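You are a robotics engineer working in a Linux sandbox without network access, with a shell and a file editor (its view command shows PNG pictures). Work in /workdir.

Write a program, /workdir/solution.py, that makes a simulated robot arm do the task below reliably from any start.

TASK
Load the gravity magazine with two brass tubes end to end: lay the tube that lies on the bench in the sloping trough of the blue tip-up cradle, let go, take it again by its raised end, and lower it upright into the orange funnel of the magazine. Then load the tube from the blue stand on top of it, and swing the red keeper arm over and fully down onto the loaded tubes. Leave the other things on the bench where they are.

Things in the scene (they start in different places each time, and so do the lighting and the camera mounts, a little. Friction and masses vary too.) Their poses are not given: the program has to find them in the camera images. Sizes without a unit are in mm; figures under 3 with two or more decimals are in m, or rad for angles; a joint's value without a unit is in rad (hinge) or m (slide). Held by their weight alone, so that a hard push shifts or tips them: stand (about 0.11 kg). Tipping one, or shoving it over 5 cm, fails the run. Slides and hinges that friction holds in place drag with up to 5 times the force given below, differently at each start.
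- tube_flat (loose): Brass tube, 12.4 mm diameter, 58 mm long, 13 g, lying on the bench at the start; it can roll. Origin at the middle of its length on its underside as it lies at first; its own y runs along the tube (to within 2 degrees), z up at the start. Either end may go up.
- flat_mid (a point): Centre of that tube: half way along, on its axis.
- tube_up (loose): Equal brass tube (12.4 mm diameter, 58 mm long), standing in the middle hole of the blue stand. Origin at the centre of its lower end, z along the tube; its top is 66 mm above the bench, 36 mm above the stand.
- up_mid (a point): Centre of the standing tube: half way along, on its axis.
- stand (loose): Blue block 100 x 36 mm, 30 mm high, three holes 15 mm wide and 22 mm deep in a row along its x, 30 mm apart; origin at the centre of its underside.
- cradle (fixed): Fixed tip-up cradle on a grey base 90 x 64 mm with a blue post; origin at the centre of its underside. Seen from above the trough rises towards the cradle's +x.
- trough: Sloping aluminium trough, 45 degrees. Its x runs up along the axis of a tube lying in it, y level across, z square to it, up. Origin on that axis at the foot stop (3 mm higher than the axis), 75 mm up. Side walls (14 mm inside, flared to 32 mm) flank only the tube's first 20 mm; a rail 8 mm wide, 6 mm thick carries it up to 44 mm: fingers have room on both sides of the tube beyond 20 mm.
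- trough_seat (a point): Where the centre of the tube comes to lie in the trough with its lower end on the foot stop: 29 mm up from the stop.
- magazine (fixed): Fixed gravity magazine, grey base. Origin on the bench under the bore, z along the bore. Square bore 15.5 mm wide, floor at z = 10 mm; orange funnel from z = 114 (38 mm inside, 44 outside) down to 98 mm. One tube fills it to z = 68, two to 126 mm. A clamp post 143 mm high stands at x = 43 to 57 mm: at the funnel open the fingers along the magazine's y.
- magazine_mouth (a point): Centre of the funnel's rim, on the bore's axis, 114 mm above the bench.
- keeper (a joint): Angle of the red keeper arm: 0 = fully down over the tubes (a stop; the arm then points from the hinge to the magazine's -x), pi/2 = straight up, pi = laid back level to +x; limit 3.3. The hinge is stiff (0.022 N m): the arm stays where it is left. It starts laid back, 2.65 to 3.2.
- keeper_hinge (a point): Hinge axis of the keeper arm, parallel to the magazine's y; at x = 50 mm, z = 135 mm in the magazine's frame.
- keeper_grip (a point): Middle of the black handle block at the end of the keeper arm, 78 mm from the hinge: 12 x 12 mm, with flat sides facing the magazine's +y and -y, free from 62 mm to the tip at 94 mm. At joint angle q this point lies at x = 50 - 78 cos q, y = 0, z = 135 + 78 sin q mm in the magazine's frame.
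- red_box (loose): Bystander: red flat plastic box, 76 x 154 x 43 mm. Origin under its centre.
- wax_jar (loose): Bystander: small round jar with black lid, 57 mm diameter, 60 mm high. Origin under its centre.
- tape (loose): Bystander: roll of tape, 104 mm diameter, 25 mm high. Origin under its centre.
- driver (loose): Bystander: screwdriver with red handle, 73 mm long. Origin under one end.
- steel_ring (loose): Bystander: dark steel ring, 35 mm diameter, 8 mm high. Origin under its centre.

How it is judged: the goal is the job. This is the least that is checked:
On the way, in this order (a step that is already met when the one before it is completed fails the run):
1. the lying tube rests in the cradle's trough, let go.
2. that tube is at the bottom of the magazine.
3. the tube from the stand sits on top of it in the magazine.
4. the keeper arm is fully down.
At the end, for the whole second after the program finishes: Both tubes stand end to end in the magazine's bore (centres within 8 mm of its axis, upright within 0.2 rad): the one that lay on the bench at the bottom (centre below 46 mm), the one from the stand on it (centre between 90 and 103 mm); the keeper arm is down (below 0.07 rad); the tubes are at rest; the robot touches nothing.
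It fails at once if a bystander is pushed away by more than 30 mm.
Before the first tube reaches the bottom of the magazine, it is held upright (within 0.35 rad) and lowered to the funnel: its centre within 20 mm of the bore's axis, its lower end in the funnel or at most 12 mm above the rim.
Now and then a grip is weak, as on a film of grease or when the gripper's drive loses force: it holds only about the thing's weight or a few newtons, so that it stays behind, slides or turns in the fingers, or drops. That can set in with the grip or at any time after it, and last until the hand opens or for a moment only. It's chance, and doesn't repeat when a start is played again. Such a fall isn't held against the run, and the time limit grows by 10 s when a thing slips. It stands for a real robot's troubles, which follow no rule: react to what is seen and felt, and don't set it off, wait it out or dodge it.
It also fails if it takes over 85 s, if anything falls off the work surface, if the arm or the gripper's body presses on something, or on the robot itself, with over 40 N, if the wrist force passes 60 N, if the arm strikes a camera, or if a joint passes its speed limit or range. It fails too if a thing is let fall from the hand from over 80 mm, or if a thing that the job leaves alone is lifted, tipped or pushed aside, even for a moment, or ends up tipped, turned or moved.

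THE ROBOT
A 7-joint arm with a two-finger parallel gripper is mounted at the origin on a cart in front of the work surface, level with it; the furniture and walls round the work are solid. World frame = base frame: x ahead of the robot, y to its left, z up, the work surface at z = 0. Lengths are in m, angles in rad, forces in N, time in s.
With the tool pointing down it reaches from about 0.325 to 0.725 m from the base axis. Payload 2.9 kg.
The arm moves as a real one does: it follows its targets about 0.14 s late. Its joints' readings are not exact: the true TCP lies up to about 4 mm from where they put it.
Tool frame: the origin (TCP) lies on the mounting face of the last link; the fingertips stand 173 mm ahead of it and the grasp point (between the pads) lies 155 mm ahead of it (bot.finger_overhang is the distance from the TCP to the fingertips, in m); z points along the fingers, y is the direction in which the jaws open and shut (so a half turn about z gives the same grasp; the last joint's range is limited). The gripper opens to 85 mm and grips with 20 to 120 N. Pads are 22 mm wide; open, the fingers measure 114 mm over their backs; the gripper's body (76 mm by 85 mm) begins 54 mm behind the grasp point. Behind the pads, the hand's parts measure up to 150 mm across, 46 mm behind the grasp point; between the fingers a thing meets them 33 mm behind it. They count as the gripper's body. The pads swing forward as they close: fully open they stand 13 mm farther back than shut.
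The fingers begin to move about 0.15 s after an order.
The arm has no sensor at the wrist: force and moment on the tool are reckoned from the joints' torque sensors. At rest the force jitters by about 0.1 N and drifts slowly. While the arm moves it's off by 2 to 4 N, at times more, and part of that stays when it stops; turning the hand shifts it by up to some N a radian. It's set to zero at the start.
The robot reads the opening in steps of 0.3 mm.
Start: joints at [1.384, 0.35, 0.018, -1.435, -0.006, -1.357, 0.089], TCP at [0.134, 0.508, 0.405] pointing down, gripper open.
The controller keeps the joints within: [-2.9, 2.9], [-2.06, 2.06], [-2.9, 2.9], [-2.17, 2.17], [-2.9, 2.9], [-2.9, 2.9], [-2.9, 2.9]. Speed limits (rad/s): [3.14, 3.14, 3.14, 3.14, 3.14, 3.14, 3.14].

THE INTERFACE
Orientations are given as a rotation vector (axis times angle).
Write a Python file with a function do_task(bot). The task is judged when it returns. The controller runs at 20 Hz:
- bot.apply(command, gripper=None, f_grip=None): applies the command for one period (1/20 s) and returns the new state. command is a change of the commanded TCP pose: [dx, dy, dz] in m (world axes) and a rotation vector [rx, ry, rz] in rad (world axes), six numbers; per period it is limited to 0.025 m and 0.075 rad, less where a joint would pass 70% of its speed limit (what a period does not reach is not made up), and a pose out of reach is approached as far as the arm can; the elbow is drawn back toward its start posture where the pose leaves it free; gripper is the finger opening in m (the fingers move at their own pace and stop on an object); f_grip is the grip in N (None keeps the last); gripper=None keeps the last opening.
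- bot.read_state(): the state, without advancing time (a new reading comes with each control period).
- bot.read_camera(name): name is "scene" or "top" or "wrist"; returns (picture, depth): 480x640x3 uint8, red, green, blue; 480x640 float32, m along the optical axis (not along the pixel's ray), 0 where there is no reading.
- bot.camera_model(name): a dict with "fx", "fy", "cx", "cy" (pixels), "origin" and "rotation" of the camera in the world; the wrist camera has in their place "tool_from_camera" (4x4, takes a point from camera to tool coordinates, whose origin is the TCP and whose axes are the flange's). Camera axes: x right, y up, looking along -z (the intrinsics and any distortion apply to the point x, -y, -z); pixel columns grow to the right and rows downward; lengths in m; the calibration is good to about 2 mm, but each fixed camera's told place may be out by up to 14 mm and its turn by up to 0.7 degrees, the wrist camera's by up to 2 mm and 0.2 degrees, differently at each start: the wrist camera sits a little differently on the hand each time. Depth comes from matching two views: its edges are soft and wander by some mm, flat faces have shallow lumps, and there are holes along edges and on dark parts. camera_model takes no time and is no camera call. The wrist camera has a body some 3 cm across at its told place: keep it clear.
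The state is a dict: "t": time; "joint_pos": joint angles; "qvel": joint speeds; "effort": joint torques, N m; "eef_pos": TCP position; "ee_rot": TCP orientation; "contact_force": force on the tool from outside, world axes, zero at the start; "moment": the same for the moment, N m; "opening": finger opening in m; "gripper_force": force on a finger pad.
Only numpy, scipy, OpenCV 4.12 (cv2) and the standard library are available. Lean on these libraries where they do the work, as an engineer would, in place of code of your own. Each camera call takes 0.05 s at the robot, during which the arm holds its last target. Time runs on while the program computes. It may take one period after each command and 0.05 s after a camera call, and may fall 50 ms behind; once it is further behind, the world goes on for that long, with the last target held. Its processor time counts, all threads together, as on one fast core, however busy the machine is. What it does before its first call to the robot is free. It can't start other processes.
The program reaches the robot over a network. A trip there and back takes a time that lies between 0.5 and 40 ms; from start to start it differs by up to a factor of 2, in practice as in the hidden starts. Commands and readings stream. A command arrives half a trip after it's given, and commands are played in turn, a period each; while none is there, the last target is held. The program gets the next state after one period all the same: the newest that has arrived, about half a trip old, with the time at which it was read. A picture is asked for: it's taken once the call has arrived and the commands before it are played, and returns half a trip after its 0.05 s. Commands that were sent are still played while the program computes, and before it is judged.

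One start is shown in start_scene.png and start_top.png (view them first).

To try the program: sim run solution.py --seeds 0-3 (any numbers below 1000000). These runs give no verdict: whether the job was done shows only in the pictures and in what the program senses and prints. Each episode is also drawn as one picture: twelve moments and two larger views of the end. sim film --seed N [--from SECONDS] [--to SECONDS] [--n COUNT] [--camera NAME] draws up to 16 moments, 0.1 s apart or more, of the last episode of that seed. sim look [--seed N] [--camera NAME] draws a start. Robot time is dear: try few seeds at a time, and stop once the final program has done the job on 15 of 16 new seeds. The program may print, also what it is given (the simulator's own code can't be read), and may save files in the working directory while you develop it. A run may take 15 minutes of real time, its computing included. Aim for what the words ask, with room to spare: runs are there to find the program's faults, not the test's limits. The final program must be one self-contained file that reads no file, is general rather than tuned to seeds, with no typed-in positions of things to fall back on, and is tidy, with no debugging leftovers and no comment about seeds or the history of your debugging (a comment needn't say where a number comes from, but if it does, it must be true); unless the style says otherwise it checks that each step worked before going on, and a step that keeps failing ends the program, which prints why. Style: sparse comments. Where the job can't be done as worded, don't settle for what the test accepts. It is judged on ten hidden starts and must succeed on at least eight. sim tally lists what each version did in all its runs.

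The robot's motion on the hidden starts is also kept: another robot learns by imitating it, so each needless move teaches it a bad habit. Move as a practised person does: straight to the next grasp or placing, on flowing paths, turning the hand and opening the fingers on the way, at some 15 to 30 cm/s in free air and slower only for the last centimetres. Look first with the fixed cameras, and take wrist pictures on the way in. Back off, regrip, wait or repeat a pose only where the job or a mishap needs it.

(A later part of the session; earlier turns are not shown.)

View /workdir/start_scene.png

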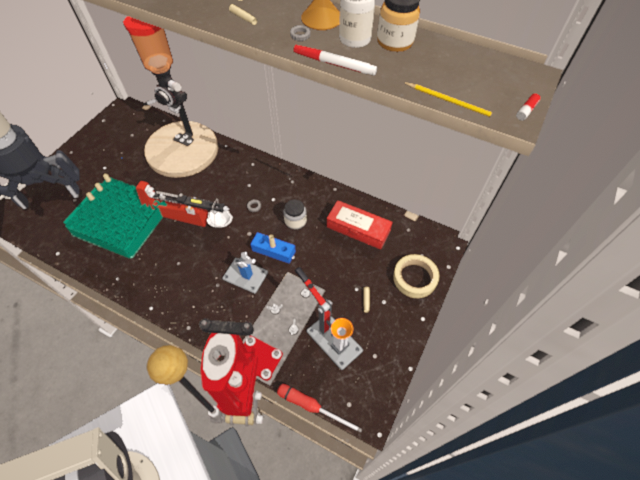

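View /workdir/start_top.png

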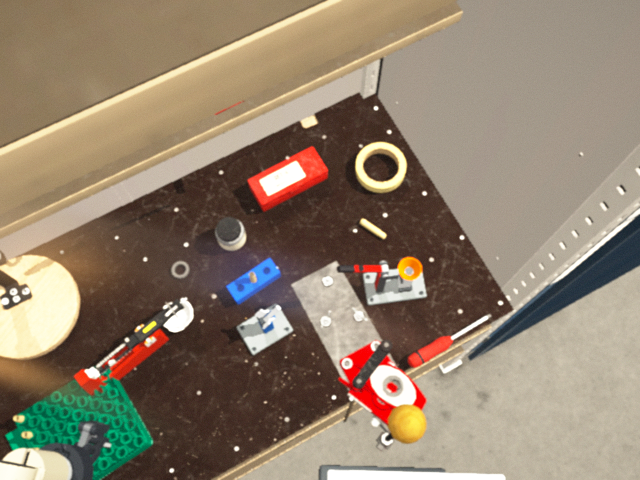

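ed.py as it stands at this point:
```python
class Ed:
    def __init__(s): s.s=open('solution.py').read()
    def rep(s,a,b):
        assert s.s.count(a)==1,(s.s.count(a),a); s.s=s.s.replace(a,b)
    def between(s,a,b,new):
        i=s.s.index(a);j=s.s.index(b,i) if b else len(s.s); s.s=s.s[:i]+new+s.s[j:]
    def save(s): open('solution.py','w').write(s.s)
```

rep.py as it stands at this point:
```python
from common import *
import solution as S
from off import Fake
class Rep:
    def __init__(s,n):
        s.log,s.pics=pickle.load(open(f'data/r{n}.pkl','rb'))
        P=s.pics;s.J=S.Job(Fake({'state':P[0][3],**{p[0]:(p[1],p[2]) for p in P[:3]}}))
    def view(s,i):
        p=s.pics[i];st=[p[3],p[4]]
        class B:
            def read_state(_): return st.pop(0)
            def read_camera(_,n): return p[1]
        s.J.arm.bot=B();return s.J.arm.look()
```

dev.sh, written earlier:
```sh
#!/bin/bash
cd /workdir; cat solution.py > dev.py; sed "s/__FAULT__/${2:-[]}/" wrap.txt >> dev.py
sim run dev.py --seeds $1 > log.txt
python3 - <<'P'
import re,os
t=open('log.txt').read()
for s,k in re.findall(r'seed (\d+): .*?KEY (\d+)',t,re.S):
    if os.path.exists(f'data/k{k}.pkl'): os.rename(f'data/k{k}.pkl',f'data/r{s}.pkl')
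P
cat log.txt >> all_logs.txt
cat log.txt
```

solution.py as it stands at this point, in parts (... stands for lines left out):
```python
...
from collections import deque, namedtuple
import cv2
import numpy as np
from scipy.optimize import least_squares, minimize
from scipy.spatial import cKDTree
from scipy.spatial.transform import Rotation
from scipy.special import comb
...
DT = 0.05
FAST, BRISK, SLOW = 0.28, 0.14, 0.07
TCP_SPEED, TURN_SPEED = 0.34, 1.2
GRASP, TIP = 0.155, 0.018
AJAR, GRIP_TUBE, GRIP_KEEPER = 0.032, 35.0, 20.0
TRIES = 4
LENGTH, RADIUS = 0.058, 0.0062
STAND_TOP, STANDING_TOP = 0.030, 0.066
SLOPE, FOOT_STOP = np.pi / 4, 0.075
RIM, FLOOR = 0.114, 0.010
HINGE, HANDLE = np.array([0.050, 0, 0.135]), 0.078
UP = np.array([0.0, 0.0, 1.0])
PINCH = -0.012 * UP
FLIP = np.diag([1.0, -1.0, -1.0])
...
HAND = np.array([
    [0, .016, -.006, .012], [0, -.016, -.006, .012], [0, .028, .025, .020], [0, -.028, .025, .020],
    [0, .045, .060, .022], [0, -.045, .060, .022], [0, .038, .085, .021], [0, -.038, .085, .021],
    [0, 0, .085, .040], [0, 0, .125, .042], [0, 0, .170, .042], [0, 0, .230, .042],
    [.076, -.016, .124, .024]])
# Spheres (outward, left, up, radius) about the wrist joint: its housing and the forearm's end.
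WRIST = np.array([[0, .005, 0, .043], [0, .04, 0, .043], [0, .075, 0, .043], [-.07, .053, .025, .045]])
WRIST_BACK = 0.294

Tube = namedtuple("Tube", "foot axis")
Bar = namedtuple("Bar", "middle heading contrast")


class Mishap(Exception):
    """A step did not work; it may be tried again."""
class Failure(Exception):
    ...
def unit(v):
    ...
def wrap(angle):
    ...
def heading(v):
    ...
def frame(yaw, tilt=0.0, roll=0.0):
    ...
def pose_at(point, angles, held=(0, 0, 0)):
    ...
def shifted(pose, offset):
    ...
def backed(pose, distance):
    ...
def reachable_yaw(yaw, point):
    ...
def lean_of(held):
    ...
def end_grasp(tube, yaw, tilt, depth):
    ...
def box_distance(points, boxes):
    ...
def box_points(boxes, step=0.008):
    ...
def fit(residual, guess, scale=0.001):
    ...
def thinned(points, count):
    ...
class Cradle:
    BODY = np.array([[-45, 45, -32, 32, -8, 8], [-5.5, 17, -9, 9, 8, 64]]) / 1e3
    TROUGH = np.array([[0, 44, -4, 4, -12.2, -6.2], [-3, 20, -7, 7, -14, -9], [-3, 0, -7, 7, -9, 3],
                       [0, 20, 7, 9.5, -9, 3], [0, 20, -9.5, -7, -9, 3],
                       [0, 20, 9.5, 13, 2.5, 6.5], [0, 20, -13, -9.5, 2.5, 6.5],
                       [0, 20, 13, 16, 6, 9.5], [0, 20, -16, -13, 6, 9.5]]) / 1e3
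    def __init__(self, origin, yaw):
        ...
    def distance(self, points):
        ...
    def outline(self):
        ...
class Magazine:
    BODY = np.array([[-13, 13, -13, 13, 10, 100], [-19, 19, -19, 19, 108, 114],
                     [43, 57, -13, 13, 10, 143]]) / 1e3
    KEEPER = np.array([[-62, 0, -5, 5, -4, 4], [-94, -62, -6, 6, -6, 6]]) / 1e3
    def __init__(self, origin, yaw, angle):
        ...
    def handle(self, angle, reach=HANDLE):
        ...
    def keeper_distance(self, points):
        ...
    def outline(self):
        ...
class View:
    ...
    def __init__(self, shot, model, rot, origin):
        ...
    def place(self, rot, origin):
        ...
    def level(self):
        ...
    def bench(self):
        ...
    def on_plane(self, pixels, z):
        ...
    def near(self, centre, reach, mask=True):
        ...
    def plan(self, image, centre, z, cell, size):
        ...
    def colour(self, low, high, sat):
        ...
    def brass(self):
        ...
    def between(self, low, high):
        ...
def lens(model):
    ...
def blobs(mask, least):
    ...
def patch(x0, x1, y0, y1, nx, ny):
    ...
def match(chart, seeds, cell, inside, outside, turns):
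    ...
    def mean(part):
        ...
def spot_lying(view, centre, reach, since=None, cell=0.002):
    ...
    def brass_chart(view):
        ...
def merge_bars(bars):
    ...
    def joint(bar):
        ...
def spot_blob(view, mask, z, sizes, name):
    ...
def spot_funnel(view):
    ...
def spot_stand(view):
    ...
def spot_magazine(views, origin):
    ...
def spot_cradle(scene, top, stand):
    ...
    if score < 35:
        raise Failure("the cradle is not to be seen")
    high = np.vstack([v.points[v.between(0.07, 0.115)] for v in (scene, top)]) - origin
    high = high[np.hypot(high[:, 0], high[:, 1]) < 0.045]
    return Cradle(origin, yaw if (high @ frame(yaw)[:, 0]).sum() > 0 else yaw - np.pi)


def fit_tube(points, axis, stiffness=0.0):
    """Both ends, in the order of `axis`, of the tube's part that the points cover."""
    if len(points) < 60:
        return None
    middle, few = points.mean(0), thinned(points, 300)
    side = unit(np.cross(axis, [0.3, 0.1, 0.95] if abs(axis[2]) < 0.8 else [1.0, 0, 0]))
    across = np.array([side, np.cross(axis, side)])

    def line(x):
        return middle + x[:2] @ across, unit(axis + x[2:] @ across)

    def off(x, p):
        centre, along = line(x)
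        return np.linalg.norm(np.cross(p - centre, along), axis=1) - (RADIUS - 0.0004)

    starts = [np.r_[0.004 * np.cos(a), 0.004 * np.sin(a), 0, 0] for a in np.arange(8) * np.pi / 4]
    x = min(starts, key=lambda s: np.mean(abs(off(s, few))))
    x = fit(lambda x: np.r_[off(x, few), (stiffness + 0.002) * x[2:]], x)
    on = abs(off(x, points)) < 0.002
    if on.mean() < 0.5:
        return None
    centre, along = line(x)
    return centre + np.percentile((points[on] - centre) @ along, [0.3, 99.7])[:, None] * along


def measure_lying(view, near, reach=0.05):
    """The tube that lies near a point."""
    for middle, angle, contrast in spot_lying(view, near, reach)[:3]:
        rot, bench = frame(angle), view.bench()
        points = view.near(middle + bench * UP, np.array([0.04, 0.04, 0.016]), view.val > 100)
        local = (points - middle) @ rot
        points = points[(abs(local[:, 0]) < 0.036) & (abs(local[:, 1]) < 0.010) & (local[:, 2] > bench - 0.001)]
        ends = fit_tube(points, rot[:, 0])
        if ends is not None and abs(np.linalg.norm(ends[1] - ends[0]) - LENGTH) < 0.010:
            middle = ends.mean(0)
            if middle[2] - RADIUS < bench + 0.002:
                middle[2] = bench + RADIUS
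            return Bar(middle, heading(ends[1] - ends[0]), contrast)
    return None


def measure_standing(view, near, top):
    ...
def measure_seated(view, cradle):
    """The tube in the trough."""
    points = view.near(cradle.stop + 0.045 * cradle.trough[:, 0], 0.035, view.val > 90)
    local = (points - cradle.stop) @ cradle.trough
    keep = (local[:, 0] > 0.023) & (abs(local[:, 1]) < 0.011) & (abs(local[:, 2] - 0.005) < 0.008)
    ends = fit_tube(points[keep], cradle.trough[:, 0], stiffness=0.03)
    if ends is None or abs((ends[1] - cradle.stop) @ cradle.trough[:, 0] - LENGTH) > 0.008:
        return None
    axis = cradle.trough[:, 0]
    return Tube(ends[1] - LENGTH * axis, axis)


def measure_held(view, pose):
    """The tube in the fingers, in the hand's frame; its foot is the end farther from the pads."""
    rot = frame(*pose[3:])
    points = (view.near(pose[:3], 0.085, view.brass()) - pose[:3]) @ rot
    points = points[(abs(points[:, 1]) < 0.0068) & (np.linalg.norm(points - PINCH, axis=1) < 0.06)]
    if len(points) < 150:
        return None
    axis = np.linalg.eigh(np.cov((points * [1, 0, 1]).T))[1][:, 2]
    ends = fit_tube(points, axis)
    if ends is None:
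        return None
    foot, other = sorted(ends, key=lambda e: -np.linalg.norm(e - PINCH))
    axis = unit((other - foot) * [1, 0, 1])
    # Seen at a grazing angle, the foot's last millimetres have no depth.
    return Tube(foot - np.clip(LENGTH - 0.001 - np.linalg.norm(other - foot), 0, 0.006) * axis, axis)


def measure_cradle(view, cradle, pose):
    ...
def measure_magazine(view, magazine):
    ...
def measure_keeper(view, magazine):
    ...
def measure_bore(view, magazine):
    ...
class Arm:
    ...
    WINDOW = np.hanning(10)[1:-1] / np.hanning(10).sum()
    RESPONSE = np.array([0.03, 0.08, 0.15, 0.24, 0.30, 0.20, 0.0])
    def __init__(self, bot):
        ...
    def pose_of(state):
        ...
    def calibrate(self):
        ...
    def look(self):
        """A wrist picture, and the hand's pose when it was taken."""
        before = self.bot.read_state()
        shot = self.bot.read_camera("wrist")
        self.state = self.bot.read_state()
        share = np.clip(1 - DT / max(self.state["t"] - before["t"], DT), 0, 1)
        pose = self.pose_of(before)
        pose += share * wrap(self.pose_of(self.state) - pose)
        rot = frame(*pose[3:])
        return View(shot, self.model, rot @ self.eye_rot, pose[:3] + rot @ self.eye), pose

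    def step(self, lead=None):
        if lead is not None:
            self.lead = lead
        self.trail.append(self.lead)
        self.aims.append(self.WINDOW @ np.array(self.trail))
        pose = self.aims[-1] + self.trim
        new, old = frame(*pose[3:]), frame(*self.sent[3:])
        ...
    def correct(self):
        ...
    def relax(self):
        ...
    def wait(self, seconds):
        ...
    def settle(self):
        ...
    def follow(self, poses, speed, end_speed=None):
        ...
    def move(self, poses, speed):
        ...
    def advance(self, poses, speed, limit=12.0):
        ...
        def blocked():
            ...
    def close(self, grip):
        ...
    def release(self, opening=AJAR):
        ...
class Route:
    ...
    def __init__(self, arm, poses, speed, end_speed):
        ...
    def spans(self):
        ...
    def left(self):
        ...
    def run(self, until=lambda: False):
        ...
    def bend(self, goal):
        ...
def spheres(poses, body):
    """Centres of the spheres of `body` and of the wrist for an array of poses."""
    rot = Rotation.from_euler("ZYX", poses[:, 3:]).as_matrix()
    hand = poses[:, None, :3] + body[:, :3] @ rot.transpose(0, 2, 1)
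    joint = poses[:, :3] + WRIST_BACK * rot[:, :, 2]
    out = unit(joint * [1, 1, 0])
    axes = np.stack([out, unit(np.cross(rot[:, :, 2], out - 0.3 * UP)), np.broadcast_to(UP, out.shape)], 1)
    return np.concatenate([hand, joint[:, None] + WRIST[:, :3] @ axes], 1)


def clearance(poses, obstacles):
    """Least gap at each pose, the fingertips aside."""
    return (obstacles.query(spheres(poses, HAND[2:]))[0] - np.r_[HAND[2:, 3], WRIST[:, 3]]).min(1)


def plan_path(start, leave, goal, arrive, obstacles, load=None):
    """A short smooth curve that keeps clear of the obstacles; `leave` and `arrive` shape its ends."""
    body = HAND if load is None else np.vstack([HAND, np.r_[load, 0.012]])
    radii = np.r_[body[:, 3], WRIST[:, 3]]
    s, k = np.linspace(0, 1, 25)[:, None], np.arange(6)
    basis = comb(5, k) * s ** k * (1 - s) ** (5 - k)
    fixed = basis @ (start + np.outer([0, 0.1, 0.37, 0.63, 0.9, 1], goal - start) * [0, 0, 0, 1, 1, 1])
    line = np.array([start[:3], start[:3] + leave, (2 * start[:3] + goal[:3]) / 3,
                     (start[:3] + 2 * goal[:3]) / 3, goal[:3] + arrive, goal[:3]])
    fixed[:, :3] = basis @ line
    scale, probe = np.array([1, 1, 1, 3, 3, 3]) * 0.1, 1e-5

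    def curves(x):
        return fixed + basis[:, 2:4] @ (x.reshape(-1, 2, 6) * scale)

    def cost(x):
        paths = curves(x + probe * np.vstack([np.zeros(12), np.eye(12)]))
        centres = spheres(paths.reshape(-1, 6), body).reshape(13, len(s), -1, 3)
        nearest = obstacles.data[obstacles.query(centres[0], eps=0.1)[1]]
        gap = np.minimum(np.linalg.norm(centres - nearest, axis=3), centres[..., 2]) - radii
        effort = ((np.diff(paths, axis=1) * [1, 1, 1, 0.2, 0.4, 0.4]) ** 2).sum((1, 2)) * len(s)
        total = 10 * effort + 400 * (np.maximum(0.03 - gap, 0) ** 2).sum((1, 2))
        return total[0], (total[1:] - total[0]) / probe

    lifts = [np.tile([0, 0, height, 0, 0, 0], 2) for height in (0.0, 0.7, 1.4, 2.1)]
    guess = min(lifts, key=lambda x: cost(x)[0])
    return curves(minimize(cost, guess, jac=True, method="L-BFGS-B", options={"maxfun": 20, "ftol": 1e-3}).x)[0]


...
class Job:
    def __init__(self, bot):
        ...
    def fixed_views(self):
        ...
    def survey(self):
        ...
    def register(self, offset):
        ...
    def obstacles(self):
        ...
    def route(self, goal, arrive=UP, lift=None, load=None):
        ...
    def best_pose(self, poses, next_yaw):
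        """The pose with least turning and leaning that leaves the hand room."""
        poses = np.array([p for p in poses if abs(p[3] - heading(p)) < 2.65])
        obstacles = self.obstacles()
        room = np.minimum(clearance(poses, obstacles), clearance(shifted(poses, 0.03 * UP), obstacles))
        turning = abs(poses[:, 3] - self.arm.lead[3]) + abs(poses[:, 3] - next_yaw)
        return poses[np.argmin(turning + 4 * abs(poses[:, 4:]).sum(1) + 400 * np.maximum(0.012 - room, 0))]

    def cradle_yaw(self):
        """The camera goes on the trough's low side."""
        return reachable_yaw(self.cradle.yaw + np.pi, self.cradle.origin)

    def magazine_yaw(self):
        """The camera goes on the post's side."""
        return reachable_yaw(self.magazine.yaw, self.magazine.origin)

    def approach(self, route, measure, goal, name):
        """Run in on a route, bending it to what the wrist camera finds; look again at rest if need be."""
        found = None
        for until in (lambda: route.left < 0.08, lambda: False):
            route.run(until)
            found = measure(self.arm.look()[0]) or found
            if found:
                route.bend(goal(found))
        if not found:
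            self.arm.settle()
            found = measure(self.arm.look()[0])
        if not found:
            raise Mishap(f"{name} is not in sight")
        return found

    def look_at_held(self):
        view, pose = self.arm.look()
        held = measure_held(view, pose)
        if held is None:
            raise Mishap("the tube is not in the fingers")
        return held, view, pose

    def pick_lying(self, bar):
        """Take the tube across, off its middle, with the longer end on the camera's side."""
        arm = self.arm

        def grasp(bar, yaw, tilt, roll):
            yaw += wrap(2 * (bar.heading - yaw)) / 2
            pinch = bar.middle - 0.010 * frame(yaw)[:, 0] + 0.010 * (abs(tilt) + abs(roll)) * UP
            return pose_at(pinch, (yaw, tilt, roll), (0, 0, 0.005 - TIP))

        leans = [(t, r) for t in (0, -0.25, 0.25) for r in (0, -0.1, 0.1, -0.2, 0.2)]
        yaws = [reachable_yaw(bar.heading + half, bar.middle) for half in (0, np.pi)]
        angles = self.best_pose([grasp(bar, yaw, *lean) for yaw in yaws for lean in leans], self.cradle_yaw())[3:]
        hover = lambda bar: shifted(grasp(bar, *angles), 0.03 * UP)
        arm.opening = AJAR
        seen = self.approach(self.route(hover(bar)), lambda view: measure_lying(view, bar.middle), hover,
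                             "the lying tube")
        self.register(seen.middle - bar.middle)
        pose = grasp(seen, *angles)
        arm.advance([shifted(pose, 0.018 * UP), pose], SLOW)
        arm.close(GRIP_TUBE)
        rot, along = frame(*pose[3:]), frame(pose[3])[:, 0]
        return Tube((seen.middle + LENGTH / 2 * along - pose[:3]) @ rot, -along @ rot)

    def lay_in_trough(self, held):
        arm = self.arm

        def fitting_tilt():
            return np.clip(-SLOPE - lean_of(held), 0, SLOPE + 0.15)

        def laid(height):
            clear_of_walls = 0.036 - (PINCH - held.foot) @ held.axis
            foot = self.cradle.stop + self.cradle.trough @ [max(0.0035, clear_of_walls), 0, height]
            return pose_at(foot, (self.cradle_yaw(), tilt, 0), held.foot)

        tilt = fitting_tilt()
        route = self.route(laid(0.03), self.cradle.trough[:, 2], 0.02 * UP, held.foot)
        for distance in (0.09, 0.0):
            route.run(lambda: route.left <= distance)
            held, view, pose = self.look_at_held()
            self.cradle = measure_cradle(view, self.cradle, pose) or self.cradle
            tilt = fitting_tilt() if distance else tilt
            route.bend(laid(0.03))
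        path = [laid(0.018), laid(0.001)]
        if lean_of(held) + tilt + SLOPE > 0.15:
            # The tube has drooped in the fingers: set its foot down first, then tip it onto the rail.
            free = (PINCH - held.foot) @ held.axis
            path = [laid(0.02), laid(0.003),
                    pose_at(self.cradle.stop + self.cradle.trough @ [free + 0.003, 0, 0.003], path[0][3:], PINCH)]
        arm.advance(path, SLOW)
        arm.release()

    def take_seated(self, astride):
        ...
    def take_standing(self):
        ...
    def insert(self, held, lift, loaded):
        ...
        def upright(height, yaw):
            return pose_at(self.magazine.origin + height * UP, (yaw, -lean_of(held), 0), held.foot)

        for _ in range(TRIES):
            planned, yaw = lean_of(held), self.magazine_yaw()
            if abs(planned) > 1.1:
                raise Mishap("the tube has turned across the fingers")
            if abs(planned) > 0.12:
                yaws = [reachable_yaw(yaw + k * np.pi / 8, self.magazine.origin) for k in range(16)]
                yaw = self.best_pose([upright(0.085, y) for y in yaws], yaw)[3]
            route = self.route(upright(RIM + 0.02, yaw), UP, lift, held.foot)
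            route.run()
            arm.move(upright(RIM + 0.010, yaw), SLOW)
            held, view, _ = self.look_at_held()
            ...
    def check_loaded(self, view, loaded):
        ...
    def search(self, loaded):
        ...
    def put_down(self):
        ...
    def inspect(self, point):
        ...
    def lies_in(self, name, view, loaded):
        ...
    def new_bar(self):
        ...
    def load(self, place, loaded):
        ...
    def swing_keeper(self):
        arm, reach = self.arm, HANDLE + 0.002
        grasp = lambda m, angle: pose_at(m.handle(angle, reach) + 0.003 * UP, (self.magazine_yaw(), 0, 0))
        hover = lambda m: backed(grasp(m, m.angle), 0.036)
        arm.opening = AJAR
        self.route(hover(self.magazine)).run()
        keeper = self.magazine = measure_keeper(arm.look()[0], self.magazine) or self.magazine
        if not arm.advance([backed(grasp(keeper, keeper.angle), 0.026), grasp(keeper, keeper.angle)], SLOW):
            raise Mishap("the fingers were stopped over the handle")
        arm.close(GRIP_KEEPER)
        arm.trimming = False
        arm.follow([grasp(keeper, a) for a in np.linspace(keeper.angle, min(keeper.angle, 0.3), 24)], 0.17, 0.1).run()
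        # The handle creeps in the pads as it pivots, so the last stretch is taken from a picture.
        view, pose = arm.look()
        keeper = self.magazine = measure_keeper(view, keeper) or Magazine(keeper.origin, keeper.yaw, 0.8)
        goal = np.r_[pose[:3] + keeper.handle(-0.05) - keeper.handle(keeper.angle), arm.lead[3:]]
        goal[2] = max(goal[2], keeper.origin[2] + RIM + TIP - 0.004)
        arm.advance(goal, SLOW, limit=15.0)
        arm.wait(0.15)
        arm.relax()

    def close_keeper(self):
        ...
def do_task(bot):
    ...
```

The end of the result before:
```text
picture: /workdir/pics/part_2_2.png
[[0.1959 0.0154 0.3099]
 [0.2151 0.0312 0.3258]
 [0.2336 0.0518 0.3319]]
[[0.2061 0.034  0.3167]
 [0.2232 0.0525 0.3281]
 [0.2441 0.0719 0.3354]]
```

```bash
cd /workdir; python3 - <<'E'
from ed import Ed
e=Ed()
e.rep('''WRIST_BACK = 0.294
''','''WRIST_BACK, SHOULDER, UPPER_ARM, FOREARM = 0.294, 0.228, 0.424, 0.385
# Spheres (along, left, radius) that cover the upper arm.
UPPER = np.array([[.18, .066, .05], [.23, .066, .05], [.28, .066, .05]])
ARM_RADII = np.r_[WRIST[:, 3], UPPER[:, 2]]
''')
e.rep('''    return np.concatenate([hand, joint[:, None] + WRIST[:, :3] @ axes], 1)''','''    reach = joint - SHOULDER * UP
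    span = np.linalg.norm(reach, axis=1, keepdims=True)
    rise = np.arcsin(reach[:, 2:] / span) + np.arccos(np.clip(
        (UPPER_ARM ** 2 + span ** 2 - FOREARM ** 2) / (2 * UPPER_ARM * span), -1, 1))
    upper = np.stack([np.cos(rise) * out + np.sin(rise) * UP, np.cross(UP, out)], 1)
    return np.concatenate([hand, joint[:, None] + WRIST[:, :3] @ axes, SHOULDER * UP + UPPER[:, :2] @ upper], 1)''')
e.rep("of `body` and of the wrist for","of `body`, the wrist and the upper arm for")
e.rep("np.r_[HAND[2:, 3], WRIST[:, 3]]","np.r_[HAND[2:, 3], ARM_RADII]")
e.rep("np.r_[body[:, 3], WRIST[:, 3]]","np.r_[body[:, 3], ARM_RADII]")
e.rep('''        return poses[np.argmin(turning + 4 * abs(poses[:, 4:]).sum(1) + 400 * np.maximum(0.012 - room, 0))]''',
'''        best = np.argmin(turning + 4 * abs(poses[:, 4:]).sum(1) + 400 * np.maximum(0.012 - room, 0))
        if room[best] < -0.008:
            raise Mishap("there is no room for the hand")
        return poses[best]''')
e.between("def fit_tube","def measure_lying",'''def fit_tube(points, eye, axis, stiffness=0.002):
    """Both ends, in the order of `axis`, of the part of a tube that points seen from `eye` cover."""
    if len(points) < 60:
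        return None
    behind = unit(np.cross(axis, np.cross(points.mean(0) - eye, axis)))
    across = np.array([behind, np.cross(axis, behind)])
    middle, few = points.mean(0) + 0.7 * RADIUS * behind, thinned(points, 300)

    def line(x):
        return middle + x[:2] @ across, unit(axis + x[2:] @ across)

    def off(x, p):
        centre, along = line(x)
        return np.linalg.norm(np.cross(p - centre, along), axis=1) - (RADIUS - 0.0004)

    x = fit(lambda x: np.r_[off(x, few), stiffness * x[2:]], np.zeros(4))
    on = abs(off(x, points)) < 0.002
    if on.mean() < 0.5:
        return None
    centre, along = line(x)
    return centre + np.percentile((points[on] - centre) @ along, [0.3, 99.7])[:, None] * along


''')
e.rep("fit_tube(points, rot[:, 0])","fit_tube(points, view.origin, rot[:, 0])")
e.rep("fit_tube(points[keep], cradle","fit_tube(points[keep], view.origin, cradle")
e.between("    rot = frame(*pose[3:])\n    points = (view.near(pose","    if ends is None:\n        return None\n    foot",'''    rot = frame(*pose[3:])
    local = cv2.transform(view.points, np.c_[rot.T, -pose[:3] @ rot])
    slab = cv2.inRange(local, (-0.06, -0.0068, -0.08), (0.06, 0.0068, 0.04)) > 0
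    parts = (local[p[:, 1], p[:, 0]] for p in blobs(slab & view.solid & view.brass(), 150))
    pinched = [p for p in parts if np.linalg.norm(p - PINCH, axis=1).min() < 0.016]
    if not pinched:
        return None
    points = np.vstack(pinched)
    axis = np.linalg.eigh(np.cov((points * [1, 0, 1]).T))[1][:, 2]
    ends = fit_tube(points, (view.origin - pose[:3]) @ rot, axis)
''')
e.between("    def look_at_held","    def pick_lying",'''    def look_at_held(self, held):
        """Measure the held tube anew; if it can only be felt, keep the last estimate."""
        view, pose = self.arm.look()
        seen = measure_held(view, pose)
        if seen is None and self.arm.state["gripper_force"] < 3:
            self.arm.holding = False
            raise Mishap("the tube is not in the fingers")
        return seen or held, view, pose

''')
e.rep("held, view, pose = self.look_at_held()","held, view, pose = self.look_at_held(held)")
e.rep("held, view, _ = self.look_at_held()","held, view, _ = self.look_at_held(held)")
e.rep("for distance in (0.09, 0.0)","for distance in (0.06, 0.0)")
e.rep("def approach(self, route, measure, goal, name):","def approach(self, route, measure, goal, name, looks=(0.0,)):")
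e.rep('''        for until in (lambda: route.left < 0.08, lambda: False):
            route.run(until)''','''        for distance in looks:
            route.run(lambda: route.left <= distance)''')
e.rep('''"the lying tube")''','''"the lying tube", looks=(0.045, 0.0))''')
e.rep("(0, 0, 0.005 - TIP)","(0, 0, 0.004 - TIP)")
e.rep("shifted(grasp(bar, *angles), 0.03 * UP)","shifted(grasp(bar, *angles), 0.035 * UP)")
e.rep("+ 0.003 * UP, (self.magazine_yaw(), 0, 0))","+ 0.007 * UP, (self.magazine_yaw(), 0, 0))")
e.rep("backed(grasp(m, m.angle), 0.036)","backed(grasp(m, m.angle), 0.032)")
e.rep("backed(grasp(keeper, keeper.angle), 0.026)","backed(grasp(keeper, keeper.angle), 0.022)")
e.rep("min(keeper.angle, 0.3), 24)], 0.17, 0.1).run()","min(keeper.angle, 0.1), 24)], 0.15, 0.04).run()")
e.rep("keeper.yaw, 0.8)","keeper.yaw, 0.5)")
e.rep("keeper.handle(-0.05)","keeper.handle(-0.10)")
e.rep("RIM + TIP - 0.004","RIM + TIP - 0.010")
e.rep("arm.advance(goal, SLOW, limit=15.0)\n        arm.wait(0.15)\n","arm.advance(goal, 0.04, limit=8.0)\n        arm.wait(0.1)\n")
e.save()
E
python3 - <<'E'
from rep import *
import time
for n in (0,1,3):
  r=Rep(n)
  for i in (5,6,8,12):
    a=r.view(i);t=time.time();h=S.measure_held(*a);print(n,i,h and (h.foot*1e3,h.axis),round(time.time()-t,3))
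  print([S.measure_lying(r.view(i)[0],r.J.bars[0].middle) for i in (3,4)])
E
./dev.sh 2-5 | grep -v -e 'close None' -e 'release None'
```

```text
0 5 (array([ 42.3808,   0.3295, -12.4775]), array([-1.    , -0.    , -0.0056])) 0.011
0 6 (array([ 41.7532,  -0.2767, -12.5379]), array([-1.    ,  0.    , -0.0018])) 0.007
0 8 (array([ -2.4356,   1.7956, -55.2229]), array([ 0.0038, -0.    ,  1.    ])) 0.007
0 12 (array([  2.1276,  -0.7182, -58.9921]), array([-0.0028,  0.    ,  1.    ])) 0.006
[None, Bar(middle=array([0.6191, 0.0896, 0.0099]), heading=np.float64(1.4095979907006162), contrast=np.float32(128.2478))]
1 5 (array([ 41.1269,   0.5403, -11.7051]), array([-0.9999, -0.    , -0.0125])) 0.007
1 6 (array([ 41.1094,   0.5027, -11.7405]), array([-1.    , -0.    , -0.0094])) 0.006
1 8 (array([ -1.9117,   0.1144, -55.4112]), array([0.0021, 0.    , 1.    ])) 0.007
1 12 (array([  0.7584,  -0.7847, -55.7949]), array([-0.0121,  0.    ,  0.9999])) 0.007
[Bar(middle=array([0.5833, 0.0819, 0.0093]), heading=np.float64(1.0041157487345012), contrast=np.float32(92.08817)), None]
3 5 (array([ 41.0279,  -0.2684, -11.8366]), array([-1.    ,  0.    , -0.0004])) 0.006
3 6 (array([ 40.8242,   0.1214, -11.6585]), array([-1.    ,  0.    , -0.0003])) 0.006
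3 8 (array([ -2.6701,  -0.1066, -55.5733]), array([0.0097, 0.    , 1.    ])) 0.007
3 12 (array([  0.9925,  -1.2074, -59.2057]), array([-0.0011,  0.    ,  1.    ])) 0.008
[Bar(middle=array([0.591 , 0.0947, 0.0093]), heading=np.float64(1.0694334904258371), contrast=np.float32(128.18895)), None]
seed 2: ran (26.2 s, 0.13 s of it while the program computed)
  peaks (forces smoothed over 0.04 s; joint_speed as a share of its limit): {'wrist_N': 18.67, 'joint_speed': 0.45}
  printed:
     0.25 pick_lying
       2.67 p3 lying: [626.5  95.1   8.5] 45.0 c109
       3.02 p4 lying: [626.   97.8   9.4] 45.0 c100
       3.02- 3.83 advance True err [0.4 1.2 3.5] dF [ 0.4 -0.2  2.5] trim [-2.3  0.9 -0.8] open 32.1
     4.22 lay_in_trough
       5.63 p5 held: Tube [ 39.4  -0.3 -12.6] [-100.    0.   -1.]
       5.63 p5 cradle: Cr [404.1 278.3   2.3] -64.3
       6.05 p6 held: Tube [ 40.4   0.1 -12.4] [-100.    -0.    -1.5]
       6.05 p6 cradle: Cr [402.6 278.2   2.5] -64.9
       6.05- 6.80 advance True err [0.6 0.3 2.8] dF [ 1.3 -0.9 -0.2] trim [-2.2  0.8 -1. ] open 10.5
     7.05 take_seated
       8.11 p7 seated: Tube [401.1 277.5  76.5] [ 29.9 -64.1  70.7]
     9.41 insert
      11.22 p8 held: Tube [ -0.3  -0.8 -56.5] [ -0.2   0.  100. ]
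      11.22 p8 magazine: Mag [497.   -6.7   3.1] 98.4 q=3.142
      11.22-12.17 advance True err [-0.1 -1.   4.1] dF [ 1. -0. -1.] trim [-1.8  0.6  0.6] open 10.8
      12.73 p9 bore: None
      12.73 p9 keeper: Mag [497.   -6.7   3.1] 99.7 q=2.982
    12.73 take_standing
      14.29 p10 standing: Tube [506.1 302.9  10.9] [  0.   0. 100.]
      14.29-15.04 advance True err [ 0.2 -0.8  2.9] dF [-0.1  1.2  1.3] trim [-2.6 -0.5 -1.1] open 32.1
    15.44 insert
      17.45 p11 held: Tube [ -0.1   0.3 -60. ] [ -0.   0. 100.]
      17.45 p11 magazine: Mag [497.6  -7.7   3.1] 99.7 q=2.982
      17.45-18.50 advance True err [-0.1  0.2  1.4] dF [-1.1  1.1  2.3] trim [-1.7  0.4 -1.1] open 9.9
      19.07 p12 bore: 0.1234160992782563
      19.07 p12 keeper: Mag [497.6  -7.7   3.1] 100.0 q=2.982
    19.07 close_keeper
    19.07 swing_keeper
      19.88 p13 keeper: Mag [497.6  -7.7   3.1] 99.6 q=2.981
      19.88-20.68 advance True err [-0.1 -2.   1.8] dF [ 0.8 -1.   0.5] trim [-2.3  0.3 -1.3] open 32.1
      22.78 p14 keeper: Mag [497.6  -7.7   3.1] 99.6 q=0.646
      22.78-23.78 advance True err [ 0.3 -1.6  2.1] dF [ 0.3 -0.3 -1.8] trim [-2.1  0.9 -1.1] open 11.4
      24.90 p15 keeper: Mag [497.6  -7.7   3.1] 99.6 q=-0.001
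    Both tubes are loaded and the keeper is down.
    KEY 65968
seed 3: ran (19.21 s, 0.23 s of it while the program computed)
  peaks (forces smoothed over 0.04 s; joint_speed as a share of its limit): {'wrist_N': 10.54, 'joint_speed': 0.53}
  printed:
     0.25 pick_lying
       2.56 p3 lying: [590.7  95.3   9.7] 61.4 c120
       2.92 p4 lying: None
       2.92- 3.73 advance True err [ 1.2 -5.1  4.1] dF [-0.4 -0.9  0.4] trim [-2.8  0.5 -0.4] open 32.1
     4.12 lay_in_trough
       5.49 p5 held: Tube [ 39.8   0.3 -13.1] [-100.    -0.    -0.6]
       5.49 p5 cradle: Cr [386.3 292.2   3.5] -53.5
       5.95 p6 held: Tube [ 40.5  -0.3 -13.3] [-100.     0.     0.2]
       5.95 p6 cradle: Cr [388.  291.9   3.4] -53.5
       5.95- 6.70 advance True err [-0.9  1.1  2.3] dF [-2.   2.5  3. ] trim [-1.8  0.3 -0.6] open 10.5
     6.95 take_seated
       8.01 p7 seated: Tube [387.3 290.8  77.4] [ 42.  -56.9  70.7]
     9.31 insert
      11.22 p8 held: Tube [ -2.5   0.1 -55.6] [  1.3   0.  100. ]
      11.22 p8 magazine: Mag [489.3 -11.    2.6] 108.7 q=2.933
      11.22-12.18 advance True err [-0.5 -0.5  4.1] dF [ 1.7  1.1 -0.2] trim [-2.  -0.2  0.7] open 10.8
      12.74 p9 bore: 0.09263223377056419
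      12.74 p9 keeper: Mag [489.3 -11.    2.6] 110.9 q=2.687
      12.74 MISHAP the tube has not slid down the bore
    Tube 1: the tube has not slid down the bore.
    12.74 search
      13.85 p10 bore: 0.08492795941419898
      13.85 p10 lying: [414.6  87.9   9.6] 27.3 c53
    13.85 pick_lying
      15.38 p11 lying: None
      15.75 p12 lying: None
      16.12 p13 lying: None
      16.12 MISHAP the lying tube is not in sight
    Tube 1: the lying tube is not in sight.
    16.12 search
      16.98 p14 lying: [496.8  36.7   9.2] 99.8 c49
    16.98 pick_lying
      16.98 MISHAP there is no room for the hand
    Tube 1: there is no room for the hand.
    16.98 search
      17.83 p15 lying: [494.3  38.8   9.2] 106.2 c45
    17.83 pick_lying
      17.83 MISHAP there is no room for the hand
    Tube 1: there is no room for the hand.
    Stopped: tube 1 could not be loaded in 4 tries.
    KEY 09162
seed 4: ran (26.71 s, 0.13 s of it while the program computed)
  peaks (forces smoothed over 0.04 s; joint_speed as a share of its limit): {'wrist_N': 19.49, 'joint_speed': 0.45}
  printed:
     0.25 pick_lying
       2.66 p3 lying: None
       3.02 p4 lying: [626.  109.8   8.1] 108.2 c60
       3.02- 3.88 advance True err [ 2.9 -3.6  4.3] dF [ 2.2  0.9 -0.6] trim [-2.9  0.  -0.3] open 32.1
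     4.28 lay_in_trough
       5.73 p5 held: Tube [ 44.2   0.  -13.8] [-100.    -0.     2.4]
       5.73 p5 cradle: Cr [384.9 303.9  12.1] -48.1
       6.15 p6 held: Tube [ 39.9  -0.1 -13.4] [-100.     0.     0.8]
       6.15 p6 cradle: Cr [384.3 305.7   2.3] -48.2
       6.15- 7.05 advance True err [-1.   1.5  1.7] dF [-0.8  2.2  2.2] trim [-1.3 -0.2 -0.5] open 10.5
     7.30 take_seated
       8.31 p7 seated: Tube [384.2 305.7  76.6] [ 47.2 -52.7  70.7]
     9.66 insert
      11.62 p8 held: Tube [ -2.5   0.3 -55.1] [  1.1   0.  100. ]
      11.62 p8 magazine: Mag [528.7   1.2   1.4] 96.5 q=3.142
      11.62-12.62 advance True err [-0.4 -1.4  3. ] dF [-0.5  1.3  1.4] trim [-1.8  0.4  0.3] open 10.8
      13.18 p9 bore: None
      13.18 p9 keeper: Mag [528.7   1.2   1.4] 99.8 q=2.952
    13.18 take_standing
      14.75 p10 standing: Tube [502.7 313.2   9.5] [  0.   0. 100.]
      14.75-15.55 advance True err [ 1.7 -0.2  4.2] dF [0.1 0.7 0.9] trim [-2.7 -1.2 -0.7] open 32.1
    15.95 insert
      18.01 p11 held: Tube [ -0.3  -0.1 -58.4] [  1.3   0.  100. ]
      18.01 p11 magazine: Mag [528.1   1.8   2.4] 99.8 q=2.952
      18.01-19.01 advance True err [-0.1  0.6  2.5] dF [-0.2 -0.3  0.7] trim [-1.7  0.8 -1. ] open 10.5
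      19.57 p12 bore: 0.12397349895909429
      19.57 p12 keeper: Mag [528.1   1.8   2.4] 99.8 q=2.973
    19.57 close_keeper
    19.57 swing_keeper
      20.38 p13 keeper: Mag [528.1   1.8   2.4] 99.3 q=2.974
      20.38-21.18 advance True err [-0.2 -2.2  1.8] dF [-1.8 -1.6  2.2] trim [-2.3  0.2 -1.4] open 32.1
      23.30 p14 keeper: Mag [528.1   1.8   2.4] 99.3 q=0.630
      23.30-24.30 advance True err [ 0.3 -1.5  1.8] dF [ 2.4 -0.7 -2.7] trim [-2.1  0.9 -1.2] open 11.4
      25.41 p15 keeper: Mag [528.1   1.8   2.4] 99.3 q=0.005
    Both tubes are loaded and the keeper is down.
    KEY 71423
seed 5: ran (19.17 s, 0.21 s of it while the program computed)
  peaks (forces smoothed over 0.04 s; joint_speed as a share of its limit): {'wrist_N': 11.25, 'joint_speed': 0.48}
  printed:
     0.25 pick_lying
       2.61 p3 lying: [610.1  97.4   9.1] 49.9 c76
       2.97 p4 lying: None
       2.97- 3.77 advance True err [ 0.3 -0.8  3.5] dF [-0.9 -2.7  0.2] trim [-2.6  1.6 -1. ] open 32.1
     4.17 lay_in_trough
       5.68 p5 held: Tube [ 45.2   0.1 -12.7] [-100.    -0.     0.3]
       5.68 p5 cradle: Cr [366.1 312.1   3.1] -51.3
       6.14 p6 held: Tube [ 41.1  -0.1 -12.5] [-100.     0.    -0.5]
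       6.14 p6 cradle: Cr [367.5 312.    3.2] -51.2
       6.14- 6.89 advance True err [-0.8  1.1  2.6] dF [-2.2  1.  -0.3] trim [-1.9  0.3 -0.4] open 11.9
     7.14 take_seated
       8.15 p7 seated: Tube [368.2 313.1  76.2] [ 44.3 -55.1  70.7]
     9.50 insert
      11.41 p8 held: Tube [ -1.7   0.6 -55.5] [  0.4   0.  100. ]
      11.41 p8 magazine: Mag [499.3  15.2   3.3] 107.8 q=2.955
      11.41-12.36 advance True err [-0.2  0.3  3.7] dF [ 0.2 -0.1  0.7] trim [-2.2  0.2  0.6] open 10.8
      12.93 p9 bore: 0.09175369143486023
      12.93 p9 keeper: Mag [499.3  15.2   3.3] 108.9 q=2.793
      12.93 MISHAP the tube has not slid down the bore
    Tube 1: the tube has not slid down the bore.
    12.93 search
      14.04 p10 bore: 0.09392441436648369
      14.04 p10 lying: [515.7 140.4   9.4] 23.5 c53
    14.04 pick_lying
      15.38 p11 lying: None
      15.73 p12 lying: None
      16.09 p13 lying: None
      16.09 MISHAP the lying tube is not in sight
    Tube 1: the lying tube is not in sight.
    16.09 search
      16.96 p14 lying: [503.9  52.6   8.9] 51.6 c35
    16.96 pick_lying
      16.96 MISHAP there is no room for the hand
    Tube 1: there is no room for the hand.
    16.96 search
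      17.82 p15 lying: [503.2  53.6   8.9] 53.8 c35
    17.82 pick_lying
      17.82 MISHAP there is no room for the hand
    Tube 1: there is no room for the hand.
    Stopped: tube 1 could not be loaded in 4 tries.
    KEY 40748
seed 2 drawn, picture: /workdir/pics/film_34_2.png
seed 3 drawn, picture: /workdir/pics/film_34_3.png
seed 4 drawn, picture: /workdir/pics/film_34_4.png
seed 5 drawn, picture: /workdir/pics/film_34_5.png
4 run
```

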